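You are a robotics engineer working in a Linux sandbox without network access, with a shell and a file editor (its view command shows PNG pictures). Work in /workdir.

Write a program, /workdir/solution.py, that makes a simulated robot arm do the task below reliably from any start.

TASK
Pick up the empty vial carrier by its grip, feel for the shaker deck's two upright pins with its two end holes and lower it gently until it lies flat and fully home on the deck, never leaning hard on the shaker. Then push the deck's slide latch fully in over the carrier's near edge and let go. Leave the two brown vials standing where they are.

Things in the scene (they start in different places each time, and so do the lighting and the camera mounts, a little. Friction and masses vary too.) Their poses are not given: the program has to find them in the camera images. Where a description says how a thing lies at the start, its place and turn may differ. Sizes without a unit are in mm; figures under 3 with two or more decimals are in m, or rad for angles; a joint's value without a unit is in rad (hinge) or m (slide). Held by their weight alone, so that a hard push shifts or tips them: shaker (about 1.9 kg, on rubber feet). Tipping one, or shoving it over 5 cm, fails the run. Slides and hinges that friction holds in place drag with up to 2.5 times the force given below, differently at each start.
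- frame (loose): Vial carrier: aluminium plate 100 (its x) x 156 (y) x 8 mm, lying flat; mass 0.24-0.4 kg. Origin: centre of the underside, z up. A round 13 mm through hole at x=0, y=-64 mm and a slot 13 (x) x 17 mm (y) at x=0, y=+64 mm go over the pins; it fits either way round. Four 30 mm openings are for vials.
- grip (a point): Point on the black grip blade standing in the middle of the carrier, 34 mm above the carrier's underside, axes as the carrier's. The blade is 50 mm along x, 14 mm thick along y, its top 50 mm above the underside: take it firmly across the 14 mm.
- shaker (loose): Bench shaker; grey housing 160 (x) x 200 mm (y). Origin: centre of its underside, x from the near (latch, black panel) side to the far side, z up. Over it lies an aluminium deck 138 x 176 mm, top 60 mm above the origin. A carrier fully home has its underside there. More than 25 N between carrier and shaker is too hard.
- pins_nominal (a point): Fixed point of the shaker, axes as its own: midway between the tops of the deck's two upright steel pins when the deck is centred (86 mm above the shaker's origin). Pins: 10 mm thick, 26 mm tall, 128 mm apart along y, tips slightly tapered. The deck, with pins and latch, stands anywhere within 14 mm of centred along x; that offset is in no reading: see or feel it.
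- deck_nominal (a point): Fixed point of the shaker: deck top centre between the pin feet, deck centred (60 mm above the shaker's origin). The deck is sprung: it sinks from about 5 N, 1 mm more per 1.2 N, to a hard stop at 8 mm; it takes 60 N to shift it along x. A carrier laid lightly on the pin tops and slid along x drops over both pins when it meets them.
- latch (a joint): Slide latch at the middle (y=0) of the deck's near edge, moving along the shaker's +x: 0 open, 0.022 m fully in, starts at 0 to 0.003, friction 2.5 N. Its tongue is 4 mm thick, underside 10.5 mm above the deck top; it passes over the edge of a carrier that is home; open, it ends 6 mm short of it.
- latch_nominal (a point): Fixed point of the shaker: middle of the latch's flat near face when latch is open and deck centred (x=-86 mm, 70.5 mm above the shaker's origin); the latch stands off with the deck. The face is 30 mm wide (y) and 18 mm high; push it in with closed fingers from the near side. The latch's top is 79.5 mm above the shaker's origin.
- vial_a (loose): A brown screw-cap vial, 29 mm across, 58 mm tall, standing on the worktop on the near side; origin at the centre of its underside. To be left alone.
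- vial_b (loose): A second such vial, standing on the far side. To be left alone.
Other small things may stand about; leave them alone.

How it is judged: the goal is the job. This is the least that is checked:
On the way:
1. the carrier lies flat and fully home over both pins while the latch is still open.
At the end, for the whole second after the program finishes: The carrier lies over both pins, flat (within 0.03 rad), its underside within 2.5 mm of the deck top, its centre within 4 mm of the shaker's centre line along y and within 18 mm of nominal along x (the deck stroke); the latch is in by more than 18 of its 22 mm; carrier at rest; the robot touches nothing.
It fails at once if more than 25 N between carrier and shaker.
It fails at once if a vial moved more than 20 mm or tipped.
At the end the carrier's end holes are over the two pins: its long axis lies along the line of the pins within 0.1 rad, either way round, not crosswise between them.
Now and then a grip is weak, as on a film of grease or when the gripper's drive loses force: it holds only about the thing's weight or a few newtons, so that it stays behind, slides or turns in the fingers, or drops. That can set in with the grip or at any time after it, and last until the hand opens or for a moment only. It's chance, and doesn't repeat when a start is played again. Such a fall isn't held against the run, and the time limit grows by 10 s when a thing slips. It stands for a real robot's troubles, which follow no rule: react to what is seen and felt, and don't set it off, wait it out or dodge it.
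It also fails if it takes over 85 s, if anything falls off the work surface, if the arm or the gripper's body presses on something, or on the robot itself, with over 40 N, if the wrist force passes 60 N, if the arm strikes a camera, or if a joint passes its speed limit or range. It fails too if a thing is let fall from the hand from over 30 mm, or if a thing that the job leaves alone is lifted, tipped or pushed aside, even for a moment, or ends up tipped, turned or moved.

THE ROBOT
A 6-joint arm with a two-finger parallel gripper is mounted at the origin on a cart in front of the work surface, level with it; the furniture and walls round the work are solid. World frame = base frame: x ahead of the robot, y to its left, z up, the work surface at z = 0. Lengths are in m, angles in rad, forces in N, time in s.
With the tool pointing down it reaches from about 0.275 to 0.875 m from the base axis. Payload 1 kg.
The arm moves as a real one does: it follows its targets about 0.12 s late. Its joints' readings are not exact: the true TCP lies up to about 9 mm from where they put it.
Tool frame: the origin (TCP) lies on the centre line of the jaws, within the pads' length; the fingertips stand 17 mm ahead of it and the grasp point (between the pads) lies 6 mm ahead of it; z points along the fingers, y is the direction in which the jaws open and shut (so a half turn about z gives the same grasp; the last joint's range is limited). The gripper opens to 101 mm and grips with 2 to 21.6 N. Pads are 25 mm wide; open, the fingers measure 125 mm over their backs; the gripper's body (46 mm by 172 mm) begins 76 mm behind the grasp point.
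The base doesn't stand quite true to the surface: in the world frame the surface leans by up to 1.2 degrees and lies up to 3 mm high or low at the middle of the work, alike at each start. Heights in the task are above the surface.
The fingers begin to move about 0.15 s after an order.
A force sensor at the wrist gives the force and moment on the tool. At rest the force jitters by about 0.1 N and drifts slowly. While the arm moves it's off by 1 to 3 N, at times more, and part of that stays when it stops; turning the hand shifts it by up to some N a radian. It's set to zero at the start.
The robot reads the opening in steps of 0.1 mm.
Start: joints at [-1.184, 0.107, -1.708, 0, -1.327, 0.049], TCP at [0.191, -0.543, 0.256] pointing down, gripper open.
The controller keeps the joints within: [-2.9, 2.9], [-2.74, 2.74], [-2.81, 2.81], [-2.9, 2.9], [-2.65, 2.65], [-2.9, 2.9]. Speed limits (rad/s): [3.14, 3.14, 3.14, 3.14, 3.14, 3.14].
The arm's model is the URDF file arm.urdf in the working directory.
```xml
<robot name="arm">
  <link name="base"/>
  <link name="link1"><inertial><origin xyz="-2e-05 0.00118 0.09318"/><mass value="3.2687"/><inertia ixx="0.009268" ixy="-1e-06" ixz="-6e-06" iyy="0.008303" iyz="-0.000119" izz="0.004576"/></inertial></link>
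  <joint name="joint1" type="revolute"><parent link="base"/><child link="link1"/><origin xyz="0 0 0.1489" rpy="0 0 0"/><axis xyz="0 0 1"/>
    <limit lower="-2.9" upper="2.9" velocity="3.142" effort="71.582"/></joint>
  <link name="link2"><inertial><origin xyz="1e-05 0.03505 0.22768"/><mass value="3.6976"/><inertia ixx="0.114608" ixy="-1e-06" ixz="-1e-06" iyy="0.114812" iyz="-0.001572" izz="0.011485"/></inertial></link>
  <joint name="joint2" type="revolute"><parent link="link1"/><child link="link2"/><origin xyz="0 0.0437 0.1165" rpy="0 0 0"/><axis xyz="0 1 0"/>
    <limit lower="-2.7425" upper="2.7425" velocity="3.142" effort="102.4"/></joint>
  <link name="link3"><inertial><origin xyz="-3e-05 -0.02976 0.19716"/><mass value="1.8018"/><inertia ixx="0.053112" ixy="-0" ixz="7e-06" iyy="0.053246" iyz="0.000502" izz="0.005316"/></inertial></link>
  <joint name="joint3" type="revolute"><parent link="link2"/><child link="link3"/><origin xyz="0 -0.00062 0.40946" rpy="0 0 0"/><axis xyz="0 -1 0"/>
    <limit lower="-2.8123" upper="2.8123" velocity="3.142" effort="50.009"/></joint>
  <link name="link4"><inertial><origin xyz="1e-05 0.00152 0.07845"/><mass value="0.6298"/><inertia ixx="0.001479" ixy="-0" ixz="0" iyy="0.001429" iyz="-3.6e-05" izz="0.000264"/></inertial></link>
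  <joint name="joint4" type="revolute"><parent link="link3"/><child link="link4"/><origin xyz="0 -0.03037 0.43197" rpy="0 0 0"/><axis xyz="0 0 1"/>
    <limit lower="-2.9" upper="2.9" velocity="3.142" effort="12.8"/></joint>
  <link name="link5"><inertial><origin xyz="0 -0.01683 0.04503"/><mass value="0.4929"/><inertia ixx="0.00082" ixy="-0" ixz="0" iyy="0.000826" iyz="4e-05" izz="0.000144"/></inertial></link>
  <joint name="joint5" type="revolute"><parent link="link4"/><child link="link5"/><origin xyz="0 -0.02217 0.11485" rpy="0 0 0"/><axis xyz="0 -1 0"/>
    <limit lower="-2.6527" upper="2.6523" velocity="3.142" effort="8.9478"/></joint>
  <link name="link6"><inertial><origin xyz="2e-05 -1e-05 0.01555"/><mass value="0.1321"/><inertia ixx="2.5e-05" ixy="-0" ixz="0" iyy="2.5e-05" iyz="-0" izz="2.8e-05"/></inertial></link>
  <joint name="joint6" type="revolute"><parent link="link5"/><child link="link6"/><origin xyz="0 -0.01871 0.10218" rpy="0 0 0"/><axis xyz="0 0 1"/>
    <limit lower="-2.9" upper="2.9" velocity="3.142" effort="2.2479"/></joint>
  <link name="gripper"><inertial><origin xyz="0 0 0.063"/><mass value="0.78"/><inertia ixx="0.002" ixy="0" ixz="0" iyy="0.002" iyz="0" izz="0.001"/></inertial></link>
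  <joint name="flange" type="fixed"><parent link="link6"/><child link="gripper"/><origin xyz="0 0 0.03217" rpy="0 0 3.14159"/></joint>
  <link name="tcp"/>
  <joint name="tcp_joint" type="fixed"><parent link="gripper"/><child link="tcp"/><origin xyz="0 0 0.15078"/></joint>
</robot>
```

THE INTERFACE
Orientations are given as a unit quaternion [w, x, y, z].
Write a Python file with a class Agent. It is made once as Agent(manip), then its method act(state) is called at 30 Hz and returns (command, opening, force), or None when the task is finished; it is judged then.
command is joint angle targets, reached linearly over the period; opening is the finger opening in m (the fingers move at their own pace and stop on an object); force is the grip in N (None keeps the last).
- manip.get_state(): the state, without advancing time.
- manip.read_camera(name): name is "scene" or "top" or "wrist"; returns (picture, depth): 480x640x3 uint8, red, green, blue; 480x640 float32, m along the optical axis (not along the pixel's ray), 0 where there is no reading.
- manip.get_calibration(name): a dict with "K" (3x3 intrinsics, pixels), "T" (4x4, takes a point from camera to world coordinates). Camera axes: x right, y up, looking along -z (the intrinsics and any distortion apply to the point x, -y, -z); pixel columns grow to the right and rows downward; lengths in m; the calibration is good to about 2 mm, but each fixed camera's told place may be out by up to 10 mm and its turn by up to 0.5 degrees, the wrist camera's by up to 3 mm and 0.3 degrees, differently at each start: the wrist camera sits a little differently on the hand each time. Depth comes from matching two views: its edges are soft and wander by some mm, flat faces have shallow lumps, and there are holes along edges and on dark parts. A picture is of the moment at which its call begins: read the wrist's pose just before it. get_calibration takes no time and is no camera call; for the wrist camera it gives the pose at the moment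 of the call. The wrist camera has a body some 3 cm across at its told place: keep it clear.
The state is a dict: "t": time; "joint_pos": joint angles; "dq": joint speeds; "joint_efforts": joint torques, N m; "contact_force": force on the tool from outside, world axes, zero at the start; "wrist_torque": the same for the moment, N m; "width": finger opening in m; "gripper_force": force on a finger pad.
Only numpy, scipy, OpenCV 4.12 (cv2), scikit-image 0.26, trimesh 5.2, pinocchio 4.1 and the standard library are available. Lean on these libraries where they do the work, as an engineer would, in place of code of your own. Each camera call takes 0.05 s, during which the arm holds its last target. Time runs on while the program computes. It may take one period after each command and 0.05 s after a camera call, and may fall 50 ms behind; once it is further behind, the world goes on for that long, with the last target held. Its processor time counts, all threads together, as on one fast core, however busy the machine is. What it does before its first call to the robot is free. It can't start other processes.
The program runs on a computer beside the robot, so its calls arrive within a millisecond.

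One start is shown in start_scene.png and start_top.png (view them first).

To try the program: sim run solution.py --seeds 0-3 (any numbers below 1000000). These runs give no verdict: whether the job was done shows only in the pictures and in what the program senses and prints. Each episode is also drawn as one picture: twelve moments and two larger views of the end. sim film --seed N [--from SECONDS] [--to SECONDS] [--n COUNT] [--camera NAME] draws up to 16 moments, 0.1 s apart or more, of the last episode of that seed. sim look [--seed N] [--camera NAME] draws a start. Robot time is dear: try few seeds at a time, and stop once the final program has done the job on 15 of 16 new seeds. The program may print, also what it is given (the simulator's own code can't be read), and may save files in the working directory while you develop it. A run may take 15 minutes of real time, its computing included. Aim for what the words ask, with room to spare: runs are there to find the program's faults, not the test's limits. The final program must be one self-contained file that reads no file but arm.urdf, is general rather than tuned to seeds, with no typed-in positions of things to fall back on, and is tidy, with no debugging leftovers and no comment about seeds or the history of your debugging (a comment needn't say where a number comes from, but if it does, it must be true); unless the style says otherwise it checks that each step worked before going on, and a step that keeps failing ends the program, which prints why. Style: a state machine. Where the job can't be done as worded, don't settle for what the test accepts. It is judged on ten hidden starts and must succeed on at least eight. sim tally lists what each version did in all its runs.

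View /workdir/start_scene.png

View /workdir/start_top.png

```bash
cd /workdir; ls -la; cat arm.urdf | head -80; sim --help; sim run --help; sim look --help; sim film --help; nproc
```

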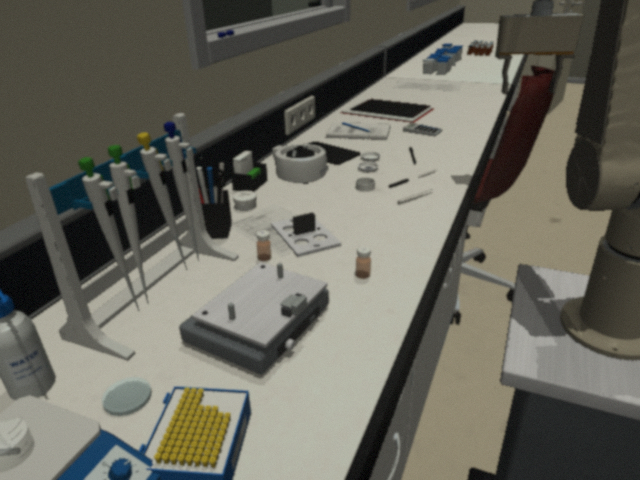

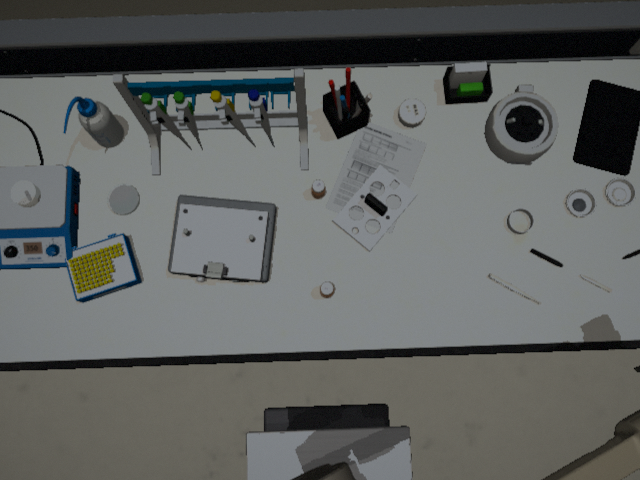

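```text
total 888
drwxr-xr-x  3 agent agent   4096 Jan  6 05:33 .
drwxr-xr-x 23 root  root    4096 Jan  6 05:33 ..
-rw-r--r--  1 agent agent   3043 Jan  1  1970 arm.urdf
drwxr-xr-x  2 agent agent   4096 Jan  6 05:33 pics
-rw-r--r--  1 agent agent 481818 Jan  1  1970 start_scene.png
-rw-r--r--  1 agent agent 405572 Jan  1  1970 start_top.png
<robot name="arm">
  <link name="base"/>
  <link name="link1"><inertial><origin xyz="-2e-05 0.00118 0.09318"/><mass value="3.2687"/><inertia ixx="0.009268" ixy="-1e-06" ixz="-6e-06" iyy="0.008303" iyz="-0.000119" izz="0.004576"/></inertial></link>
  <joint name="joint1" type="revolute"><parent link="base"/><child link="link1"/><origin xyz="0 0 0.1489" rpy="0 0 0"/><axis xyz="0 0 1"/>
    <limit lower="-2.9" upper="2.9" velocity="3.142" effort="71.582"/></joint>
  <link name="link2"><inertial><origin xyz="1e-05 0.03505 0.22768"/><mass value="3.6976"/><inertia ixx="0.114608" ixy="-1e-06" ixz="-1e-06" iyy="0.114812" iyz="-0.001572" izz="0.011485"/></inertial></link>
  <joint name="joint2" type="revolute"><parent link="link1"/><child link="link2"/><origin xyz="0 0.0437 0.1165" rpy="0 0 0"/><axis xyz="0 1 0"/>
    <limit lower="-2.7425" upper="2.7425" velocity="3.142" effort="102.4"/></joint>
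  <link name="link3"><inertial><origin xyz="-3e-05 -0.02976 0.19716"/><mass value="1.8018"/><inertia ixx="0.053112" ixy="-0" ixz="7e-06" iyy="0.053246" iyz="0.000502" izz="0.005316"/></inertial></link>
  <joint name="joint3" type="revolute"><parent link="link2"/><child link="link3"/><origin xyz="0 -0.00062 0.40946" rpy="0 0 0"/><axis xyz="0 -1 0"/>
    <limit lower="-2.8123" upper="2.8123" velocity="3.142" effort="50.009"/></joint>
  <link name="link4"><inertial><origin xyz="1e-05 0.00152 0.07845"/><mass value="0.6298"/><inertia ixx="0.001479" ixy="-0" ixz="0" iyy="0.001429" iyz="-3.6e-05" izz="0.000264"/></inertial></link>
  <joint name="joint4" type="revolute"><parent link="link3"/><child link="link4"/><origin xyz="0 -0.03037 0.43197" rpy="0 0 0"/><axis xyz="0 0 1"/>
    <limit lower="-2.9" upper="2.9" velocity="3.142" effort="12.8"/></joint>
  <link name="link5"><inertial><origin xyz="0 -0.01683 0.04503"/><mass value="0.4929"/><inertia ixx="0.00082" ixy="-0" ixz="0" iyy="0.000826" iyz="4e-05" izz="0.000144"/></inertial></link>
  <joint name="joint5" type="revolute"><parent link="link4"/><child link="link5"/><origin xyz="0 -0.02217 0.11485" rpy="0 0 0"/><axis xyz="0 -1 0"/>
    <limit lower="-2.6527" upper="2.6523" velocity="3.142" effort="8.9478"/></joint>
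  <link name="link6"><inertial><origin xyz="2e-05 -1e-05 0.01555"/><mass value="0.1321"/><inertia ixx="2.5e-05" ixy="-0" ixz="0" iyy="2.5e-05" iyz="-0" izz="2.8e-05"/></inertial></link>
  <joint name="joint6" type="revolute"><parent link="link5"/><child link="link6"/><origin xyz="0 -0.01871 0.10218" rpy="0 0 0"/><axis xyz="0 0 1"/>
    <limit lower="-2.9" upper="2.9" velocity="3.142" effort="2.2479"/></joint>
  <link name="gripper"><inertial><origin xyz="0 0 0.063"/><mass value="0.78"/><inertia ixx="0.002" ixy="0" ixz="0" iyy="0.002" iyz="0" izz="0.001"/></inertial></link>
  <joint name="flange" type="fixed"><parent link="link6"/><child link="gripper"/><origin xyz="0 0 0.03217" rpy="0 0 3.14159"/></joint>
  <link name="tcp"/>
  <joint name="tcp_joint" type="fixed"><parent link="gripper"/><child link="tcp"/><origin xyz="0 0 0.15078"/></joint>
</robot>usage: sim [-h] {run,look,film,tally} ...

positional arguments:
  {run,look,film,tally}

options:
  -h, --help            show this help message and exit
usage: sim run [-h] [--seeds SEEDS] [--film] program

positional arguments:
  program

options:
  -h, --help     show this help message and exit
  --seeds SEEDS
  --film
usage: sim look [-h] [--seed SEED] [--camera CAMERA]

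options:
  -h, --help       show this help message and exit
  --seed SEED
  --camera CAMERA
usage: sim film [-h] [--seed SEED] [--from START] [--to STOP] [--n N]
                [--camera CAMERA]

options:
  -h, --help       show this help message and exit
  --seed SEED
  --from START
  --to STOP
  --n N
  --camera CAMERA
4
```

```bash
cd /workdir; for s in 1 2 3 4 5 6; do sim look --seed $s --camera top; done; sim look --seed 1 --camera wrist; ls pics; python3 -c "import matplotlib" ; sim tally
```

```text
picture: /workdir/pics/look_1.png
picture: /workdir/pics/look_2.png
picture: /workdir/pics/look_3.png
picture: /workdir/pics/look_4.png
picture: /workdir/pics/look_5.png
picture: /workdir/pics/look_6.png
picture: /workdir/pics/look_7.png
look_1.png
look_2.png
look_3.png
look_4.png
look_5.png
look_6.png
look_7.png
no runs yet
Traceback (most recent call last):
  File "<string>", line 1, in <module>
    import matplotlib
ModuleNotFoundError: No module named 'matplotlib'
```

```bash
cd /workdir; python3 -c "
import cv2,numpy as np
im=[cv2.imread(f'pics/look_{i}.png') for i in range(1,8)]
print([i.shape for i in im])
im=[cv2.resize(i,(640,480)) for i in im]
cv2.imwrite('m.png',np.vstack([np.hstack(im[:3]),np.hstack(im[3:6])]))"
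```

View /workdir/m.png

View /workdir/pics/look_7.png

```text
[(480, 640, 3), (480, 640, 3), (480, 640, 3), (480, 640, 3), (480, 640, 3), (480, 640, 3), (480, 640, 3)]
```

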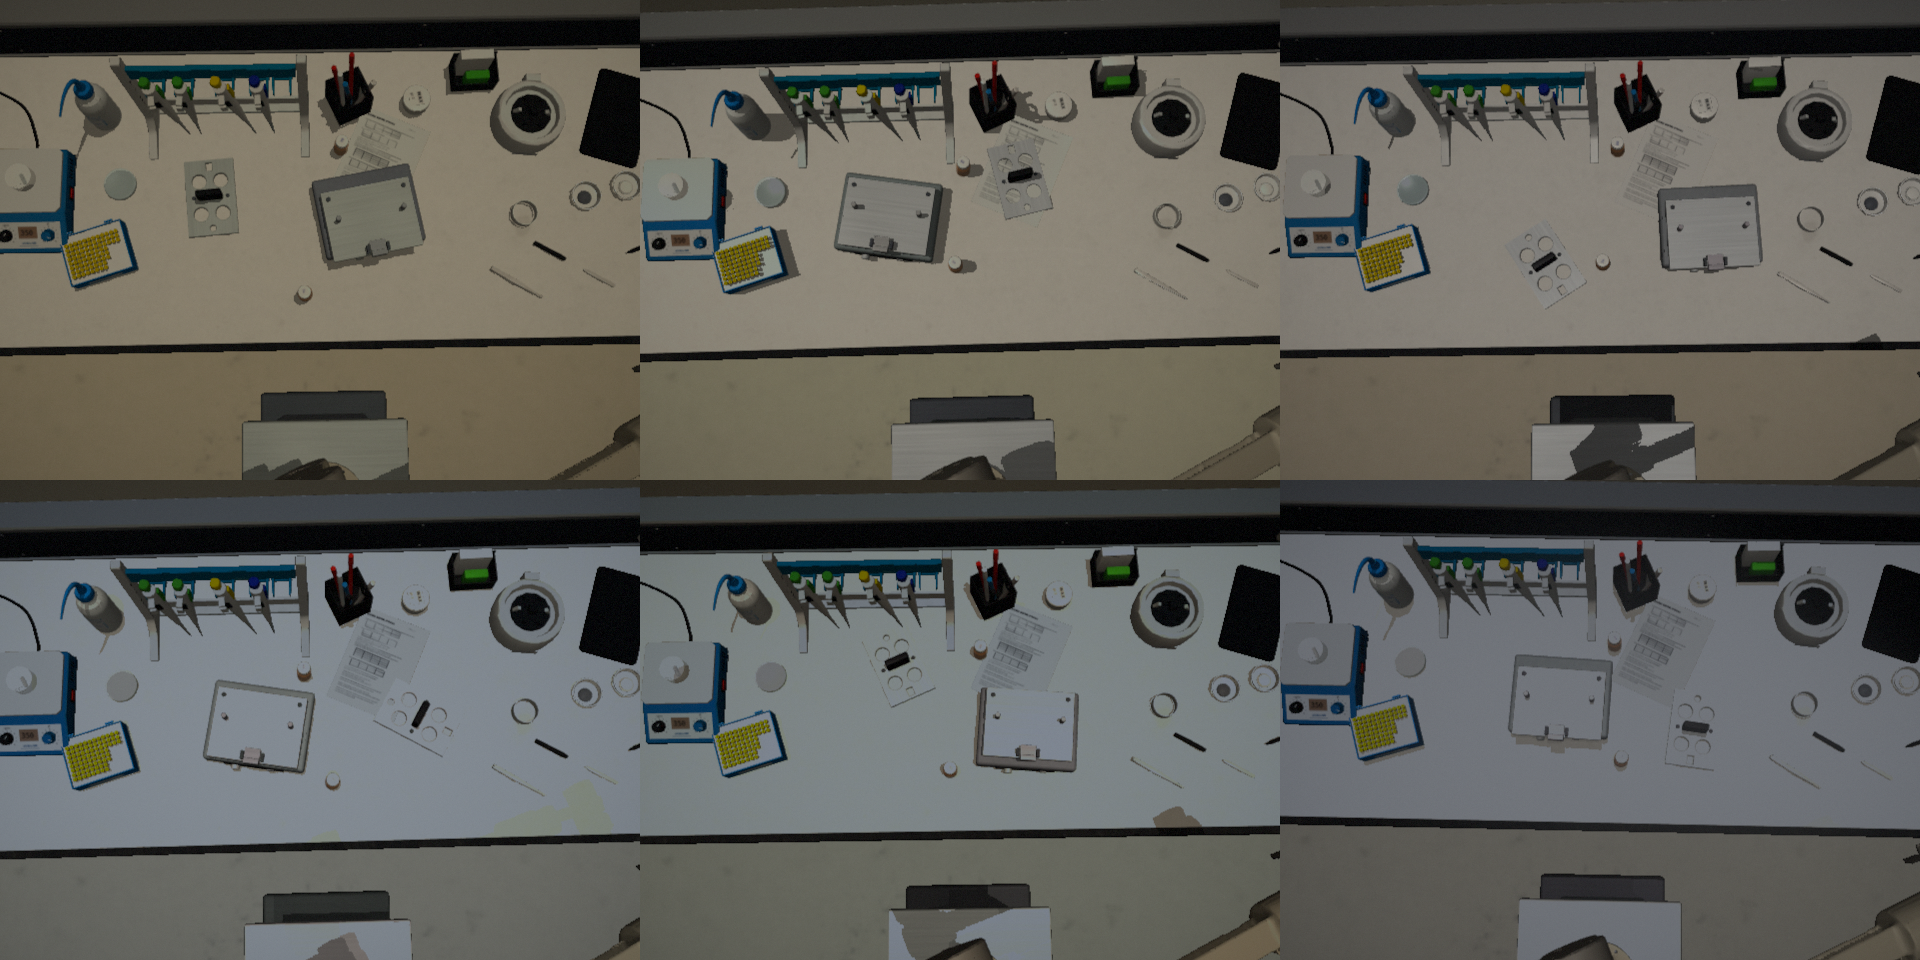

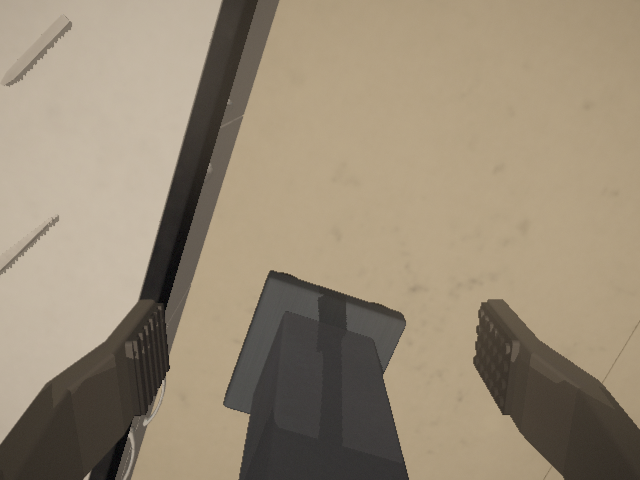

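```bash
cd /workdir; mkdir -p d; cat > grab.py <<'E'
import numpy as np, pickle, glob
class Agent:
    def __init__(s,m): s.m=m
    def act(s,st):
        o={'st':st}
        for c in('top','scene','wrist'):
            o[c]=(*s.m.read_camera(c),s.m.get_calibration(c))
        o['top2']=(*s.m.read_camera('top'),s.m.get_calibration('top'))
        n=len(glob.glob('/workdir/d/g*.pkl'))
        import os,time
        pickle.dump(o,open(f'/workdir/d/g{time.time_ns()}.pkl','wb'))
        print(st,{c:o[c][2] for c in('top','scene','wrist')})
        return None
E
time sim run grab.py --seeds 0-7 | head -80; ls d pics; sim tally
```

```text
seed 0: ran (1.5 s)
  peaks (forces smoothed over 0.04 s; joint_speed as a share of its limit): {'wrist_N': 0.38, 'joint_speed': 0.0}
  printed:
    {'t': 0.0, 'joint_pos': array([-1.18389477,  0.10650076, -1.72192057,  0.00271763, -1.3273149 ,
            0.04898155]), 'dq': array([ 0.00211425,  0.00335177, -0.00714454,  0.00171089, -0.00115232,
           -0.00022427]), 'joint_efforts': array([-2.92404205e-01, -1.68214333e+01,  1.36302525e+01, -6.43304767e-01,
           -6.83081836e-02,  9.46943872e-04]), 'contact_force': array([0., 0., 0.]), 'wrist_torque': array([-5.88790292e-05, -8.28446752e-04,  5.01136056e-04]), 'gripper_force': 0.0, 'width': 0.10069700000000001} {'top': {'K': array([[687.61325524,   0.        , 325.28701569],
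           [  0.        , 687.61325524, 237.94999664],
           [  0.        ,   0.        ,   1.        ]]), 'T': array([[-1.96578551e-04,  9.80068889e-01, -1.98657832e-01,
             2.62559069e-01],
           [-9.99902530e-01, -2.96597566e-03, -1.36430618e-02,
            -3.26567462e-03],
           [-1.39603547e-02,  1.98635787e-01,  9.79973945e-01,
             1.36774470e+00],
           [ 0.00000000e+00,  0.00000000e+00,  0.00000000e+00,
             1.00000000e+00]])}, 'scene': {'K': array([[503.62654646,   0.        , 319.17252397],
           [  0.        , 503.62654646, 243.79306901],
           [  0.        ,   0.        ,   1.        ]]), 'T': array([[-0.92446107,  0.14799555, -0.35138163,  0.16430181],
           [-0.37940172, -0.44835131,  0.8093426 ,  0.72607162],
           [-0.03776331,  0.88152052,  0.47063309,  0.50560365],
           [ 0.        ,  0.        ,  0.        ,  1.        ]])}, 'wrist': {'K': array([[496.58999059,   0.        , 314.62961371],
           [  0.        , 496.58999059, 234.66832161],
           [  0.        ,   0.        ,   1.        ]]), 'T': array([[-0.9436276 ,  0.31636511,  0.09736561,  0.21833826],
           [-0.33100593, -0.90060995, -0.28166788, -0.6083025 ],
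           [-0.00142145, -0.29801818,  0.95455914,  0.37898359],
           [ 0.        ,  0.        ,  0.        ,  1.        ]])}}
seed 1: ran (1.5 s)
  peaks (forces smoothed over 0.04 s; joint_speed as a share of its limit): {'wrist_N': 0.38, 'joint_speed': 0.0}
  printed:
    {'t': 0.0, 'joint_pos': array([-1.18388342,  0.10651115, -1.72193639,  0.00270634, -1.3273117 ,
            0.04901155]), 'dq': array([ 0.00069591,  0.0043516 , -0.00684203,  0.00247915,  0.00279447,
            0.00156534]), 'joint_efforts': array([-2.91627655e-01, -1.68261291e+01,  1.36320249e+01, -6.42772963e-01,
           -6.43510625e-02,  2.84927666e-03]), 'contact_force': array([0., 0., 0.]), 'wrist_torque': array([0.00960217, 0.00640108, 0.0036182 ]), 'gripper_force': 0.0, 'width': 0.10069700000000001} {'top': {'K': array([[687.61325524,   0.        , 325.28701569],
           [  0.        , 687.61325524, 237.94999664],
           [  0.        ,   0.        ,   1.        ]]), 'T': array([[-0.01883804,  0.98440245, -0.17491981,  0.257474  ],
           [-0.99970579, -0.02121898, -0.01175124, -0.01232207],
           [-0.01527957,  0.17464697,  0.98451255,  1.35988228],
           [ 0.        ,  0.        ,  0.        ,  1.        ]])}, 'scene': {'K': array([[503.62654646,   0.        , 319.17252397],
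           [  0.        , 503.62654646, 243.79306901],
           [  0.        ,   0.        ,   1.        ]]), 'T': array([[-0.90506101,  0.18463954, -0.38310938,  0.18221339],
           [-0.42469629, -0.43965065,  0.79141669,  0.74563936],
           [-0.02230747,  0.87898552,  0.47632639,  0.50495311],
           [ 0.        ,  0.        ,  0.        ,  1.        ]])}, 'wrist': {'K': array([[496.58999059,   0.        , 314.62961371],
           [  0.        , 496.58999059, 234.66832161],
           [  0.        ,   0.        ,   1.        ]]), 'T': array([[-0.9436276 ,  0.31636511,  0.09736561,  0.21833378],
           [-0.33100593, -0.90060995, -0.28166788, -0.60830361],
           [-0.00142145, -0.29801818,  0.95455914,  0.3789843 ],
           [ 0.        ,  0.        ,  0.        ,  1.        ]])}}
seed 2: ran (1.5 s)
  peaks (forces smoothed over 0.04 s; joint_speed as a share of its limit): {'wrist_N': 0.38, 'joint_speed': 0.0}
  printed:
    {'t': 0.0, 'joint_pos': array([-1.18386816,  0.10651154, -1.7219291 ,  0.00271657, -1.32732404,
            0.04902065]), 'dq': array([ 0.00044014,  0.00307104, -0.0037863 ,  0.00330453,  0.00180065,
           -0.00173241]), 'joint_efforts': array([-2.92391340e-01, -1.68292857e+01,  1.36301126e+01, -6.43376155e-01,
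           -6.79832509e-02, -3.06495500e-03]), 'contact_force': array([0., 0., 0.]), 'wrist_torque': array([-0.0001474 ,  0.00139499,  0.00105195]), 'gripper_force': 0.0, 'width': 0.10069700000000001} {'top': {'K': array([[687.61325524,   0.        , 325.28701569],
           [  0.        , 687.61325524, 237.94999664],
           [  0.        ,   0.        ,   1.        ]]), 'T': array([[-0.02941487,  0.98017454, -0.19594039,  0.24688539],
           [-0.99923944, -0.03385498, -0.0193492 , -0.02229116],
           [-0.02559915,  0.19522221,  0.98042489,  1.39294985],
           [ 0.        ,  0.        ,  0.        ,  1.        ]])}, 'scene': {'K': array([[503.62654646,   0.        , 319.17252397],
           [  0.        , 503.62654646, 243.79306901],
           [  0.        ,   0.        ,   1.        ]]), 'T': array([[-0.91074443,  0.18628964, -0.36856582,  0.15830402],
           [-0.41268639, -0.44364779,  0.79552912,  0.72892066],
           [-0.01531458,  0.87662581,  0.48092895,  0.51021012],
           [ 0.        ,  0.        ,  0.        ,  1.        ]])}, 'wrist': {'K': array([[496.58999059,   0.        , 314.62961371],
           [  0.        , 496.58999059, 234.66832161],
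           [  0.        ,   0.        ,   1.        ]]), 'T': array([[-0.9436276 ,  0.31636511,  0.09736561,  0.21832732],
           [-0.33100593, -0.90060995, -0.28166788, -0.60830715],
           [-0.00142145, -0.29801818,  0.95455914,  0.37898595],
           [ 0.        ,  0.        ,  0.        ,  1.        ]])}}
seed 3: ran (1.5 s)
  peaks (forces smoothed over 0.04 s; joint_speed as a share of its limit): {'wrist_N': 0.38, 'joint_speed': 0.0}
  printed:
    {'t': 0.0, 'joint_pos': array([-1.18387916,  0.1065095 , -1.72194043,  0.00271528, -1.32729643,
            0.04900558]), 'dq': array([ 0.00010237,  0.00501483, -0.00486612,  0.00371281,  0.00015269,
           -0.00125075]), 'joint_efforts': array([-2.95388504e-01, -1.68345890e+01,  1.36293058e+01, -6.39358644e-01,
           -6.62934236e-02, -9.98985225e-04]), 'contact_force': array([0., 0., 0.]), 'wrist_torque': array([-0.00755925,  0.00118399,  0.00576261]), 'gripper_force': 0.0, 'width': 0.10069700000000001} {'top': {'K': array([[687.61325524,   0.        , 325.28701569],
           [  0.        , 687.61325524, 237.94999664],
           [  0.        ,   0.        ,   1.        ]]), 'T': array([[-0.01205363,  0.98326206, -0.18179777,  0.2617349 ],
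           [-0.99975011, -0.01527369, -0.01632268, -0.02237466],
d:
g1799213683491212130.pkl
g1799213683698289077.pkl
g1799213683772112643.pkl
g1799213684426448104.pkl
g1799213688926368196.pkl
g1799213689070603317.pkl
g1799213689184581370.pkl

pics:
look_1.png
look_2.png
look_3.png
look_4.png
look_5.png
look_6.png
look_7.png
version 1, grab.py: 6 runs, on seeds 0-5; peak wrist force 0 N, highest fall 0 mm, largest shift of a thing to be left alone 0 mm
The program as it stands hasn't run.

real	0m10.377s
user	0m0.034s
sys	0m0.004s
```

```bash
cd /workdir; cat > u.py <<'E'
import numpy as np,cv2,pickle,glob
def cloud(d,c):
    K,T=c['K'],c['T'];v,u=np.mgrid[:480,:640]
    P=np.stack([(u-K[0,2])/K[0,0]*d,-(v-K[1,2])/K[1,1]*d,-d],-1)
    return P@T[:3,:3].T+T[:3,3]
def col(z,lo,hi,bad=None):
    im=cv2.applyColorMap((np.clip((z-lo)/(hi-lo),0,1)*255).astype(np.uint8),cv2.COLORMAP_TURBO)
    if bad is not None: im[bad]=0
    return im
E
python3 -c "
from u import *
import pinocchio as pin
fs=sorted(glob.glob('d/g*.pkl'));rows=[]
for f in fs[:6:2]:
    o=pickle.load(open(f,'rb'));im,d,c=o['top'];P=cloud(d,c)
    r=[im[...,::-1],col(P[...,2],-.02,.1,d==0)]
    rows.append(np.hstack([cv2.resize(x[100:340,130:510],None,fx=2.5,fy=2.5) for x in r]))
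cv2.imwrite('m.png',np.vstack(rows))
m=pin.buildModelFromUrdf('arm.urdf');D=m.createData();pin.framesForwardKinematics(m,D,o['st']['joint_pos']);M=D.oMf[m.getFrameId('tcp')].homogeneous
np.set_printoptions(precision=4,suppress=True)
print(M,np.linalg.inv(M)@o['wrist'][2]['T'],o['wrist'][2].keys())
im,d,c=o['wrist'];cv2.imwrite('m2.png',np.hstack([im[...,::-1],col(d,0.05,.5,d==0)]))
"
```

View /workdir/m.png

View /workdir/m2.png

```text
[[ 0.3309 -0.9437 -0.0029  0.189 ]
 [-0.9436 -0.3309  0.0141 -0.5366]
 [-0.0143 -0.0019 -0.9999  0.248 ]
 [ 0.      0.      0.      1.    ]] [[ 0.0001  0.9587  0.2844  0.0755]
 [ 1.      0.     -0.0005 -0.0042]
 [-0.0005  0.2844 -0.9587 -0.1321]
 [ 0.      0.      0.      1.    ]] dict_keys(['K', 'T'])
```

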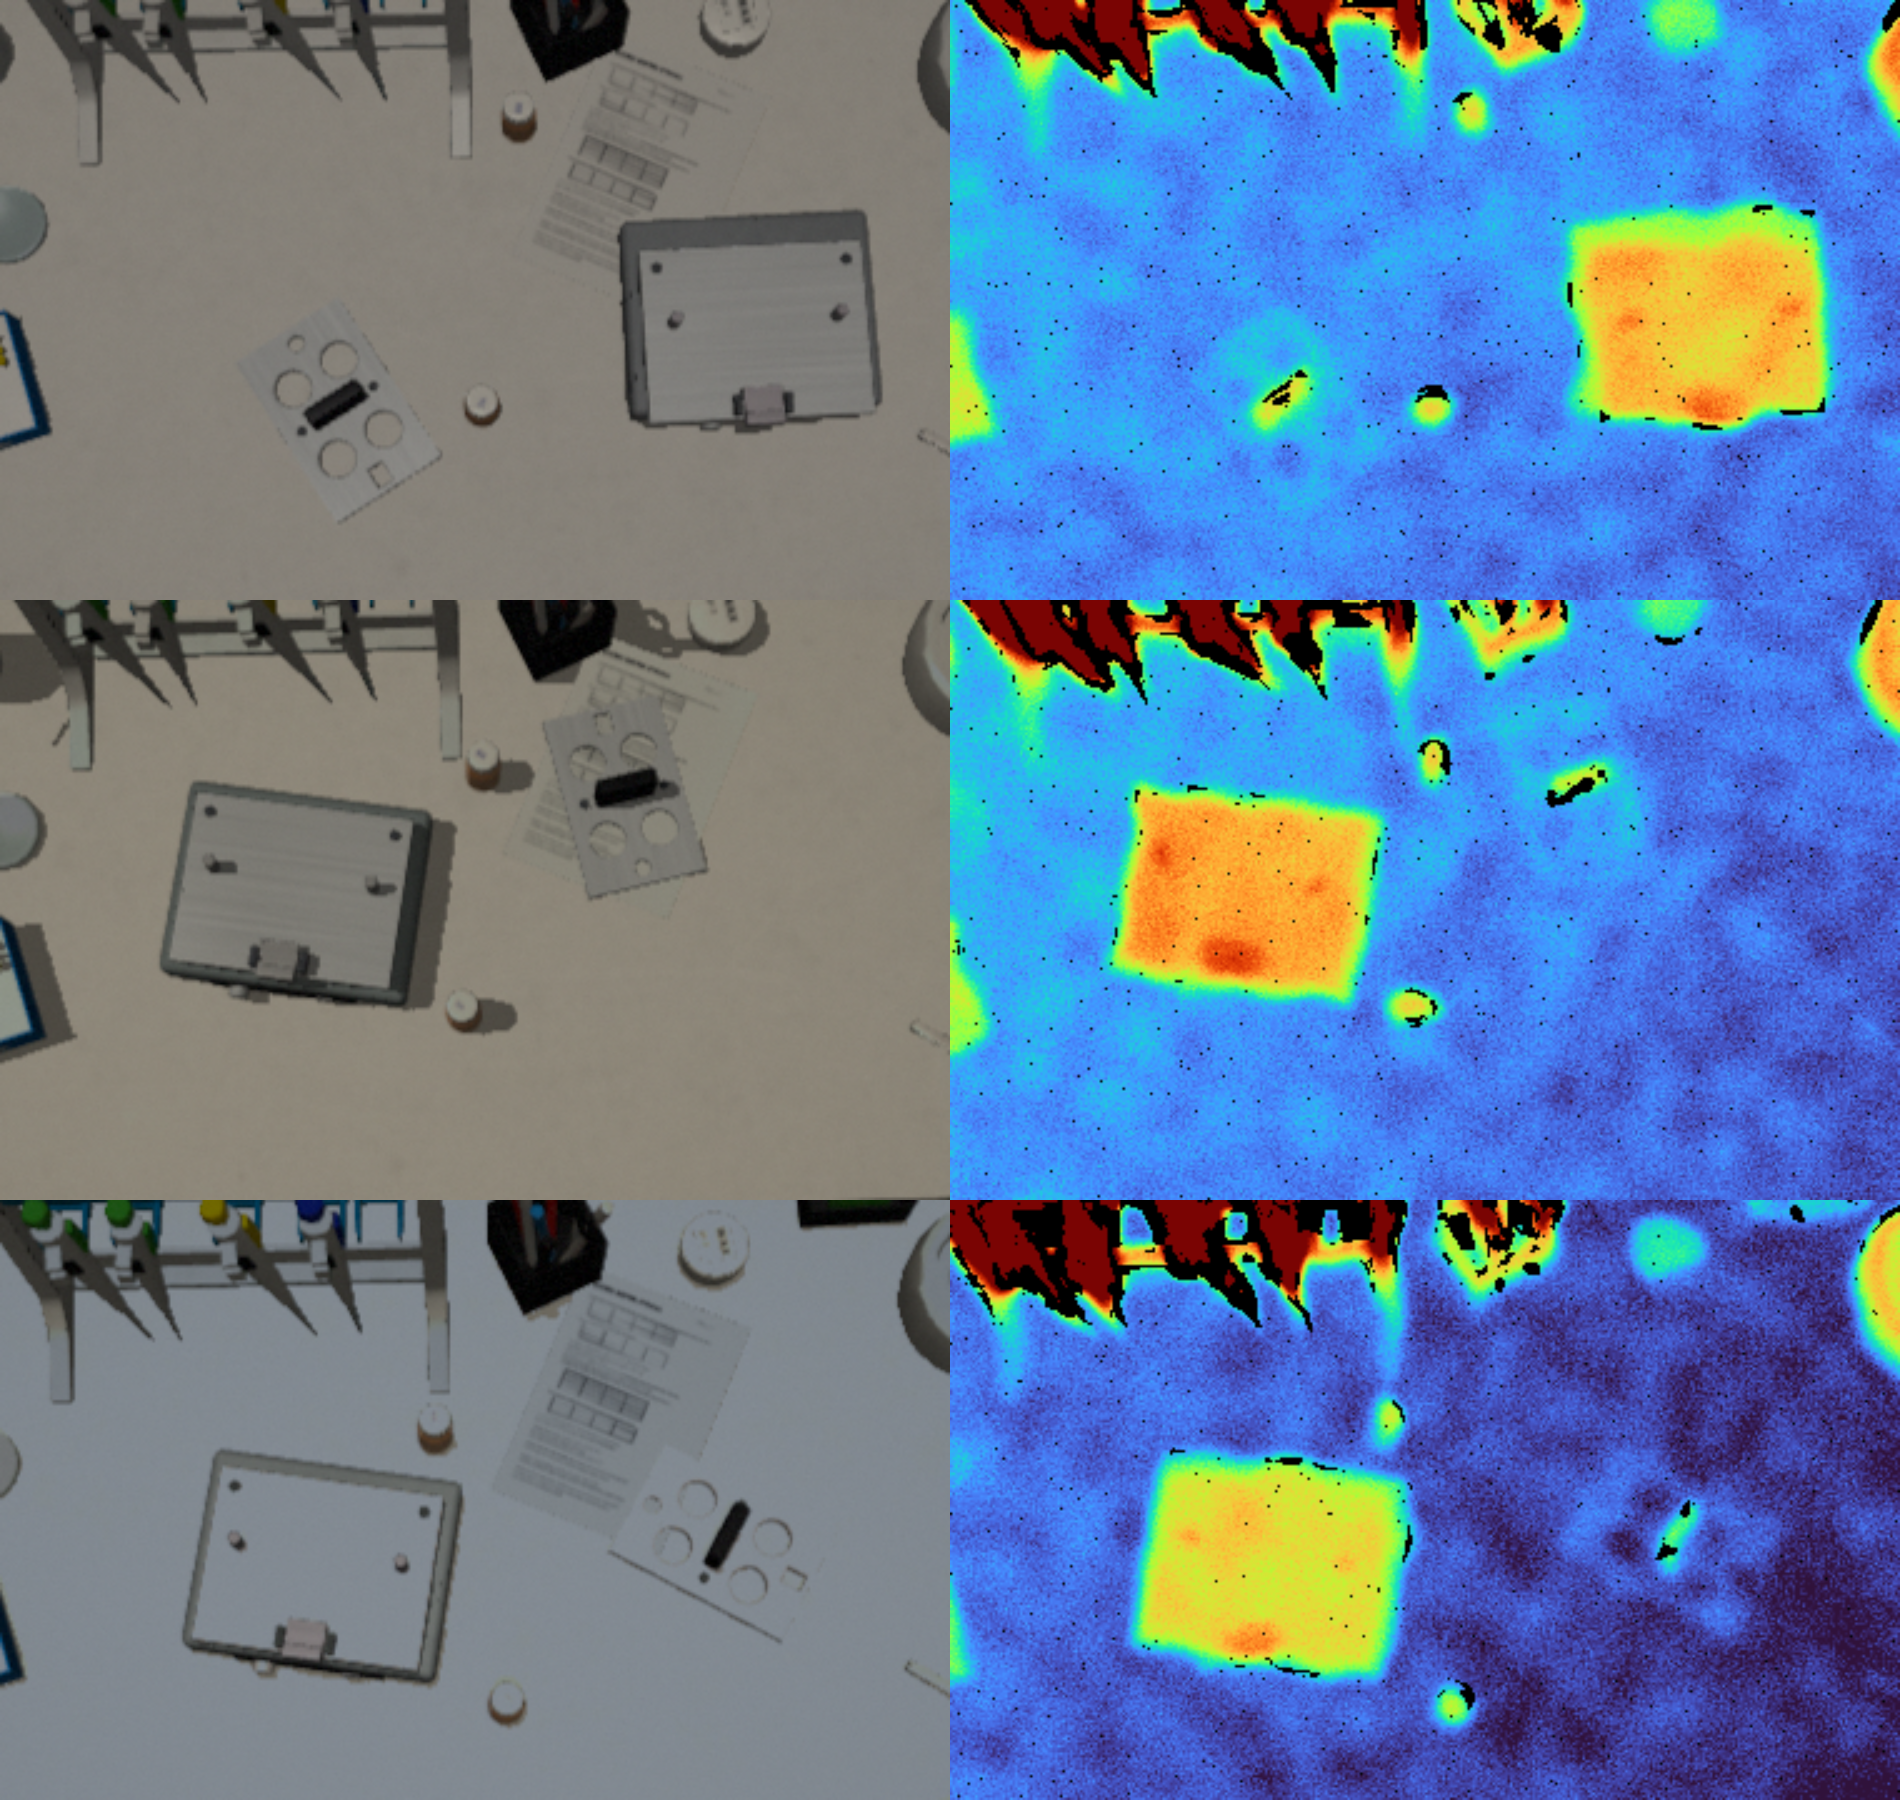

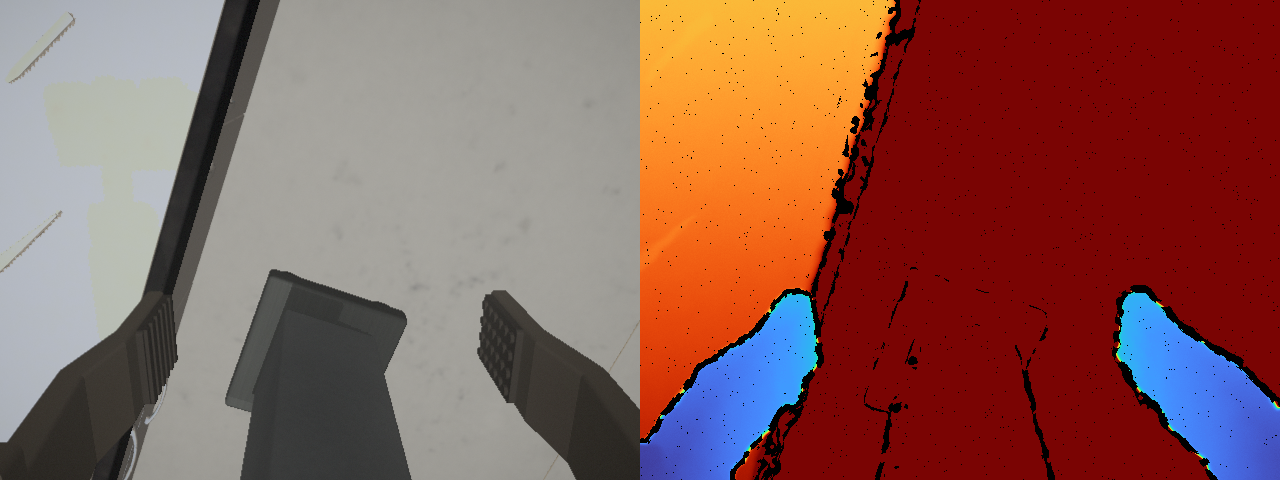

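```bash
cd /workdir; cat > base.py <<'E'
import numpy as np, cv2, pinocchio as pin, pickle, time
from scipy.spatial.transform import Rotation, Slerp
DT=1/30
def cloud(d,c):
    K,T=c['K'],c['T'];v,u=np.mgrid[:480,:640]
    P=np.stack([(u-K[0,2])/K[0,0]*d,-(v-K[1,2])/K[1,1]*d,-d],-1)
    return P@T[:3,:3].T+T[:3,3]
def onplane(uv,c,pl,h):
    K,T=c['K'],c['T'];uv=np.atleast_2d(uv)
    r=np.c_[(uv[:,0]-K[0,2])/K[0,0],-(uv[:,1]-K[1,2])/K[1,1],-np.ones(len(uv))]@T[:3,:3].T
    o=T[:3,3];n=np.array([-pl[0],-pl[1],1])
    return o+r*((pl[2]+h-o@n)/(r@n))[:,None]
def coarse(im,d,c):
    P=cloud(d,c);ok=(d>0)&(P[...,0]>.28)&(P[...,0]<.8)&(abs(P[...,1])<.5)
    Q=P[ok&(abs(P[...,2])<.04)][::7];k=np.ones(len(Q),bool);A=np.c_[Q[:,:2],np.ones(len(Q))]
    for t in(.015,.01,.007,.005,.005,.005):
        pl=np.linalg.lstsq(A[k],Q[k,2],rcond=None)[0];k=abs(A@pl-Q[:,2])<t
    H=P[...,2]-P[...,:2]@pl[:2]-pl[2]
    m=(ok&(H>.033)&(H<.1)).astype(np.uint8);m=cv2.morphologyEx(m,cv2.MORPH_CLOSE,np.ones((3,3)));m=cv2.morphologyEx(m,cv2.MORPH_OPEN,cv2.getStructuringElement(2,(21,21)))
    n,L=cv2.connectedComponents(m);S=[]
    for i in range(1,n):
        q=P[(L==i)&(d>0)][:,:2].astype(np.float32);(cx,cy),(a,b),t=cv2.minAreaRect(q);t=np.radians(t)
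        if a>b:a,b,t=b,a,t+np.pi/2
        S.append((abs(a-.16)+abs(b-.2),cx,cy,(t+np.pi/2)%np.pi-np.pi/2,a,b))
    g=im.max(2);ref=np.median(g[ok&(abs(H)<.005)]);m=(g<.4*ref).astype(np.uint8)
    m=cv2.morphologyEx(m,cv2.MORPH_OPEN,np.ones((3,3)))
    n,L,st,_=cv2.connectedComponentsWithStats(m);B=[]
    for i in range(1,n):
        if not 100<st[i,4]<700:continue
        v,u=np.nonzero(L==i);q=onplane(np.c_[u,v],c,pl,.035)[:,:2].astype(np.float32)
        (cx,cy),(a,b),t=cv2.minAreaRect(q);t=np.radians(t)
        if a<b:a,b,t=b,a,t+np.pi/2
        hh=H[v,u][d[v,u]>0];h=np.percentile(hh,80) if len(hh) else 0
        if .28<cx<.8 and abs(cy)<.5:B.append((abs(a-.053)+abs(b-.02)+abs(h-.04),cx,cy,(t+np.pi/2)%np.pi-np.pi/2,a,b,h))
    return pl,sorted(S),sorted(B),P,H
class Arm:
    def __init__(s):
        s.m=pin.buildModelFromUrdf('arm.urdf');s.d=s.m.createData();s.f=s.m.getFrameId('tcp')
    def fk(s,q):
        pin.framesForwardKinematics(s.m,s.d,q);return s.d.oMf[s.f].homogeneous.copy()
    def ik(s,T,q):
        q=q.copy()
        for _ in range(30):
            M=s.fk(q);e=np.r_[T[:3,3]-M[:3,3],pin.log3(T[:3,:3]@M[:3,:3].T)]
            if abs(e).max()<1e-6:break
            J=pin.computeFrameJacobian(s.m,s.d,q,s.f,pin.LOCAL_WORLD_ALIGNED);q+=np.clip(np.linalg.solve(J,e),-.4,.4)
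        return q
def down(x,y,z,a):
    T=np.eye(4);c,s=np.cos(a),np.sin(a);T[:3,:3]=[[c,s,0],[s,-c,0],[0,0,-1]];T[:3,3]=x,y,z;return T
E
python3 -c "
from base import *
import glob
np.set_printoptions(precision=3,suppress=True)
for f in sorted(glob.glob('d/g*.pkl')):
    o=pickle.load(open(f,'rb'));pl,S,B,P,H=coarse(*o['top']);print(pl*[57.3,57.3,1],pl@[.5,0,1]);print(np.array(S[:2]));print(np.array(B[:3]))
    d=o['top'][1]
    print([ (z,P[(d>0)&(H>z)&(H<z+.05)&(P[...,0]>.55)&(P[...,1]>0.05)&(P[...,1]<.3)][:,0].min().round(3)) for z in (.1,.15,.2,.25) if ((d>0)&(H>z)&(H<z+.05)&(P[...,0]>.55)&(P[...,1]>0.05)&(P[...,1]<.3)).any()],H[(d>0)&(P[...,0]>.55)&(P[...,0]<.85)].max())
"
```

```text
[ 0.551  0.604 -0.004] 0.000609631340739665
[[ 0.016  0.53  -0.209  0.046  0.175  0.201]
 [ 0.083  0.734 -0.427 -0.079  0.136  0.14 ]]
[[ 0.013  0.466  0.123 -1.016  0.05   0.018  0.048]
 [ 0.062  0.468 -0.457  1.052  0.067  0.009  0.004]
 [ 0.069  0.492  0.367  0.279  0.096  0.01   0.024]]
[(0.1, np.float64(0.714)), (0.15, np.float64(0.709)), (0.2, np.float64(0.699)), (0.25, np.float64(0.7))] 0.29196197111977235
[ 0.692  1.322 -0.005] 0.001342404686721108
[[ 0.015  0.538 -0.084  0.128  0.173  0.202]
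 [ 0.074  0.729 -0.408  0.08   0.139  0.148]]
[[ 0.011  0.583  0.234 -1.495  0.058  0.023  0.043]
 [ 0.033  0.741  0.455  1.142  0.05   0.017  0.066]
 [ 0.053  0.418  0.445 -1.272  0.08   0.007  0.027]]
[(0.1, np.float64(0.707)), (0.15, np.float64(0.697)), (0.2, np.float64(0.687)), (0.25, np.float64(0.69))] 0.29527631324135556
[ 0.959  1.119 -0.009] -0.00014895182732317137
[[ 0.005  0.567  0.159 -0.141  0.159  0.196]
 [ 0.097  0.732 -0.424 -0.077  0.115  0.148]]
[[ 0.008  0.645 -0.111 -1.35   0.054  0.024  0.043]
 [ 0.024  0.68  -0.427 -1.322  0.062  0.013  0.049]
 [ 0.052  0.5    0.171  1.54   0.062  0.035  0.068]]
[(0.1, np.float64(0.725)), (0.15, np.float64(0.716)), (0.2, np.float64(0.703)), (0.25, np.float64(0.707))] 0.2969174804361842
[ 0.718  0.939 -0.009] -0.002458442979509576
[[ 0.007  0.602  0.213 -0.234  0.167  0.201]
 [ 0.083  0.736 -0.427  0.003  0.131  0.145]]
[[ 0.007  0.603 -0.135  0.965  0.051  0.022  0.042]
 [ 0.055  0.47  -0.449  1.045  0.064  0.008  0.008]
 [ 0.059  0.5    0.375  0.255  0.095  0.01   0.034]]
[(0.1, np.float64(0.726)), (0.15, np.float64(0.716)), (0.2, np.float64(0.704)), (0.25, np.float64(0.704))] 0.29541267967495105
[ 0.593  0.959 -0.015] -0.010298641195580778
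[[ 0.007  0.523  0.126 -0.201  0.166  0.199]
 [ 0.094  0.722 -0.411 -0.586  0.127  0.139]]
[[ 0.013  0.535 -0.194 -0.513  0.058  0.013  0.041]
 [ 0.058  0.456 -0.444  1.056  0.068  0.008  0.008]
 [ 0.063  0.484  0.377  0.001  0.101  0.031  0.036]]
[(0.1, np.float64(0.713)), (0.15, np.float64(0.702)), (0.2, np.float64(0.69)), (0.25, np.float64(0.694))] 0.2947728338620057
[ 0.809  0.98  -0.011] -0.0036598291373248874
[[ 0.008  0.499 -0.125 -0.054  0.165  0.197]
 [ 0.072  0.738 -0.42   1.262  0.137  0.152]]
[[ 0.01   0.644  0.137 -1.157  0.049  0.023  0.044]
 [ 0.028  0.417 -0.12   1.49   0.062  0.006  0.034]
 [ 0.059  0.463 -0.448  1.067  0.065  0.008  0.005]]
[(0.1, np.float64(0.717)), (0.15, np.float64(0.708)), (0.2, np.float64(0.696)), (0.25, np.float64(0.698))] 0.29143431484693616
[ 0.856  0.638 -0.005] 0.0023713959807140274
[[ 0.015  0.544  0.083 -0.013  0.174  0.199]
 [ 0.102  0.735 -0.409 -0.978  0.119  0.139]]
[[ 0.007  0.493 -0.186  1.451  0.05   0.018  0.042]
 [ 0.055  0.469 -0.451  1.035  0.064  0.008  0.008]
 [ 0.059  0.488  0.372  0.24   0.094  0.011  0.031]]
[(0.1, np.float64(0.718)), (0.15, np.float64(0.705)), (0.2, np.float64(0.694)), (0.25, np.float64(0.697))] 0.29504807243006165
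[ 1.247  0.99  -0.009] 0.002196113791373312
[[ 0.014  0.533 -0.179 -0.047  0.169  0.196]
 [ 0.087  0.737 -0.422 -0.011  0.124  0.149]]
[[ 0.01   0.575  0.101  0.285  0.056  0.014  0.04 ]
 [ 0.025  0.448 -0.225  1.46   0.067  0.009  0.04 ]
 [ 0.059  0.472 -0.446  1.048  0.067  0.008  0.007]]
[(0.1, np.float64(0.719)), (0.15, np.float64(0.71)), (0.2, np.float64(0.696)), (0.25, np.float64(0.699))] 0.2964811087895201
```

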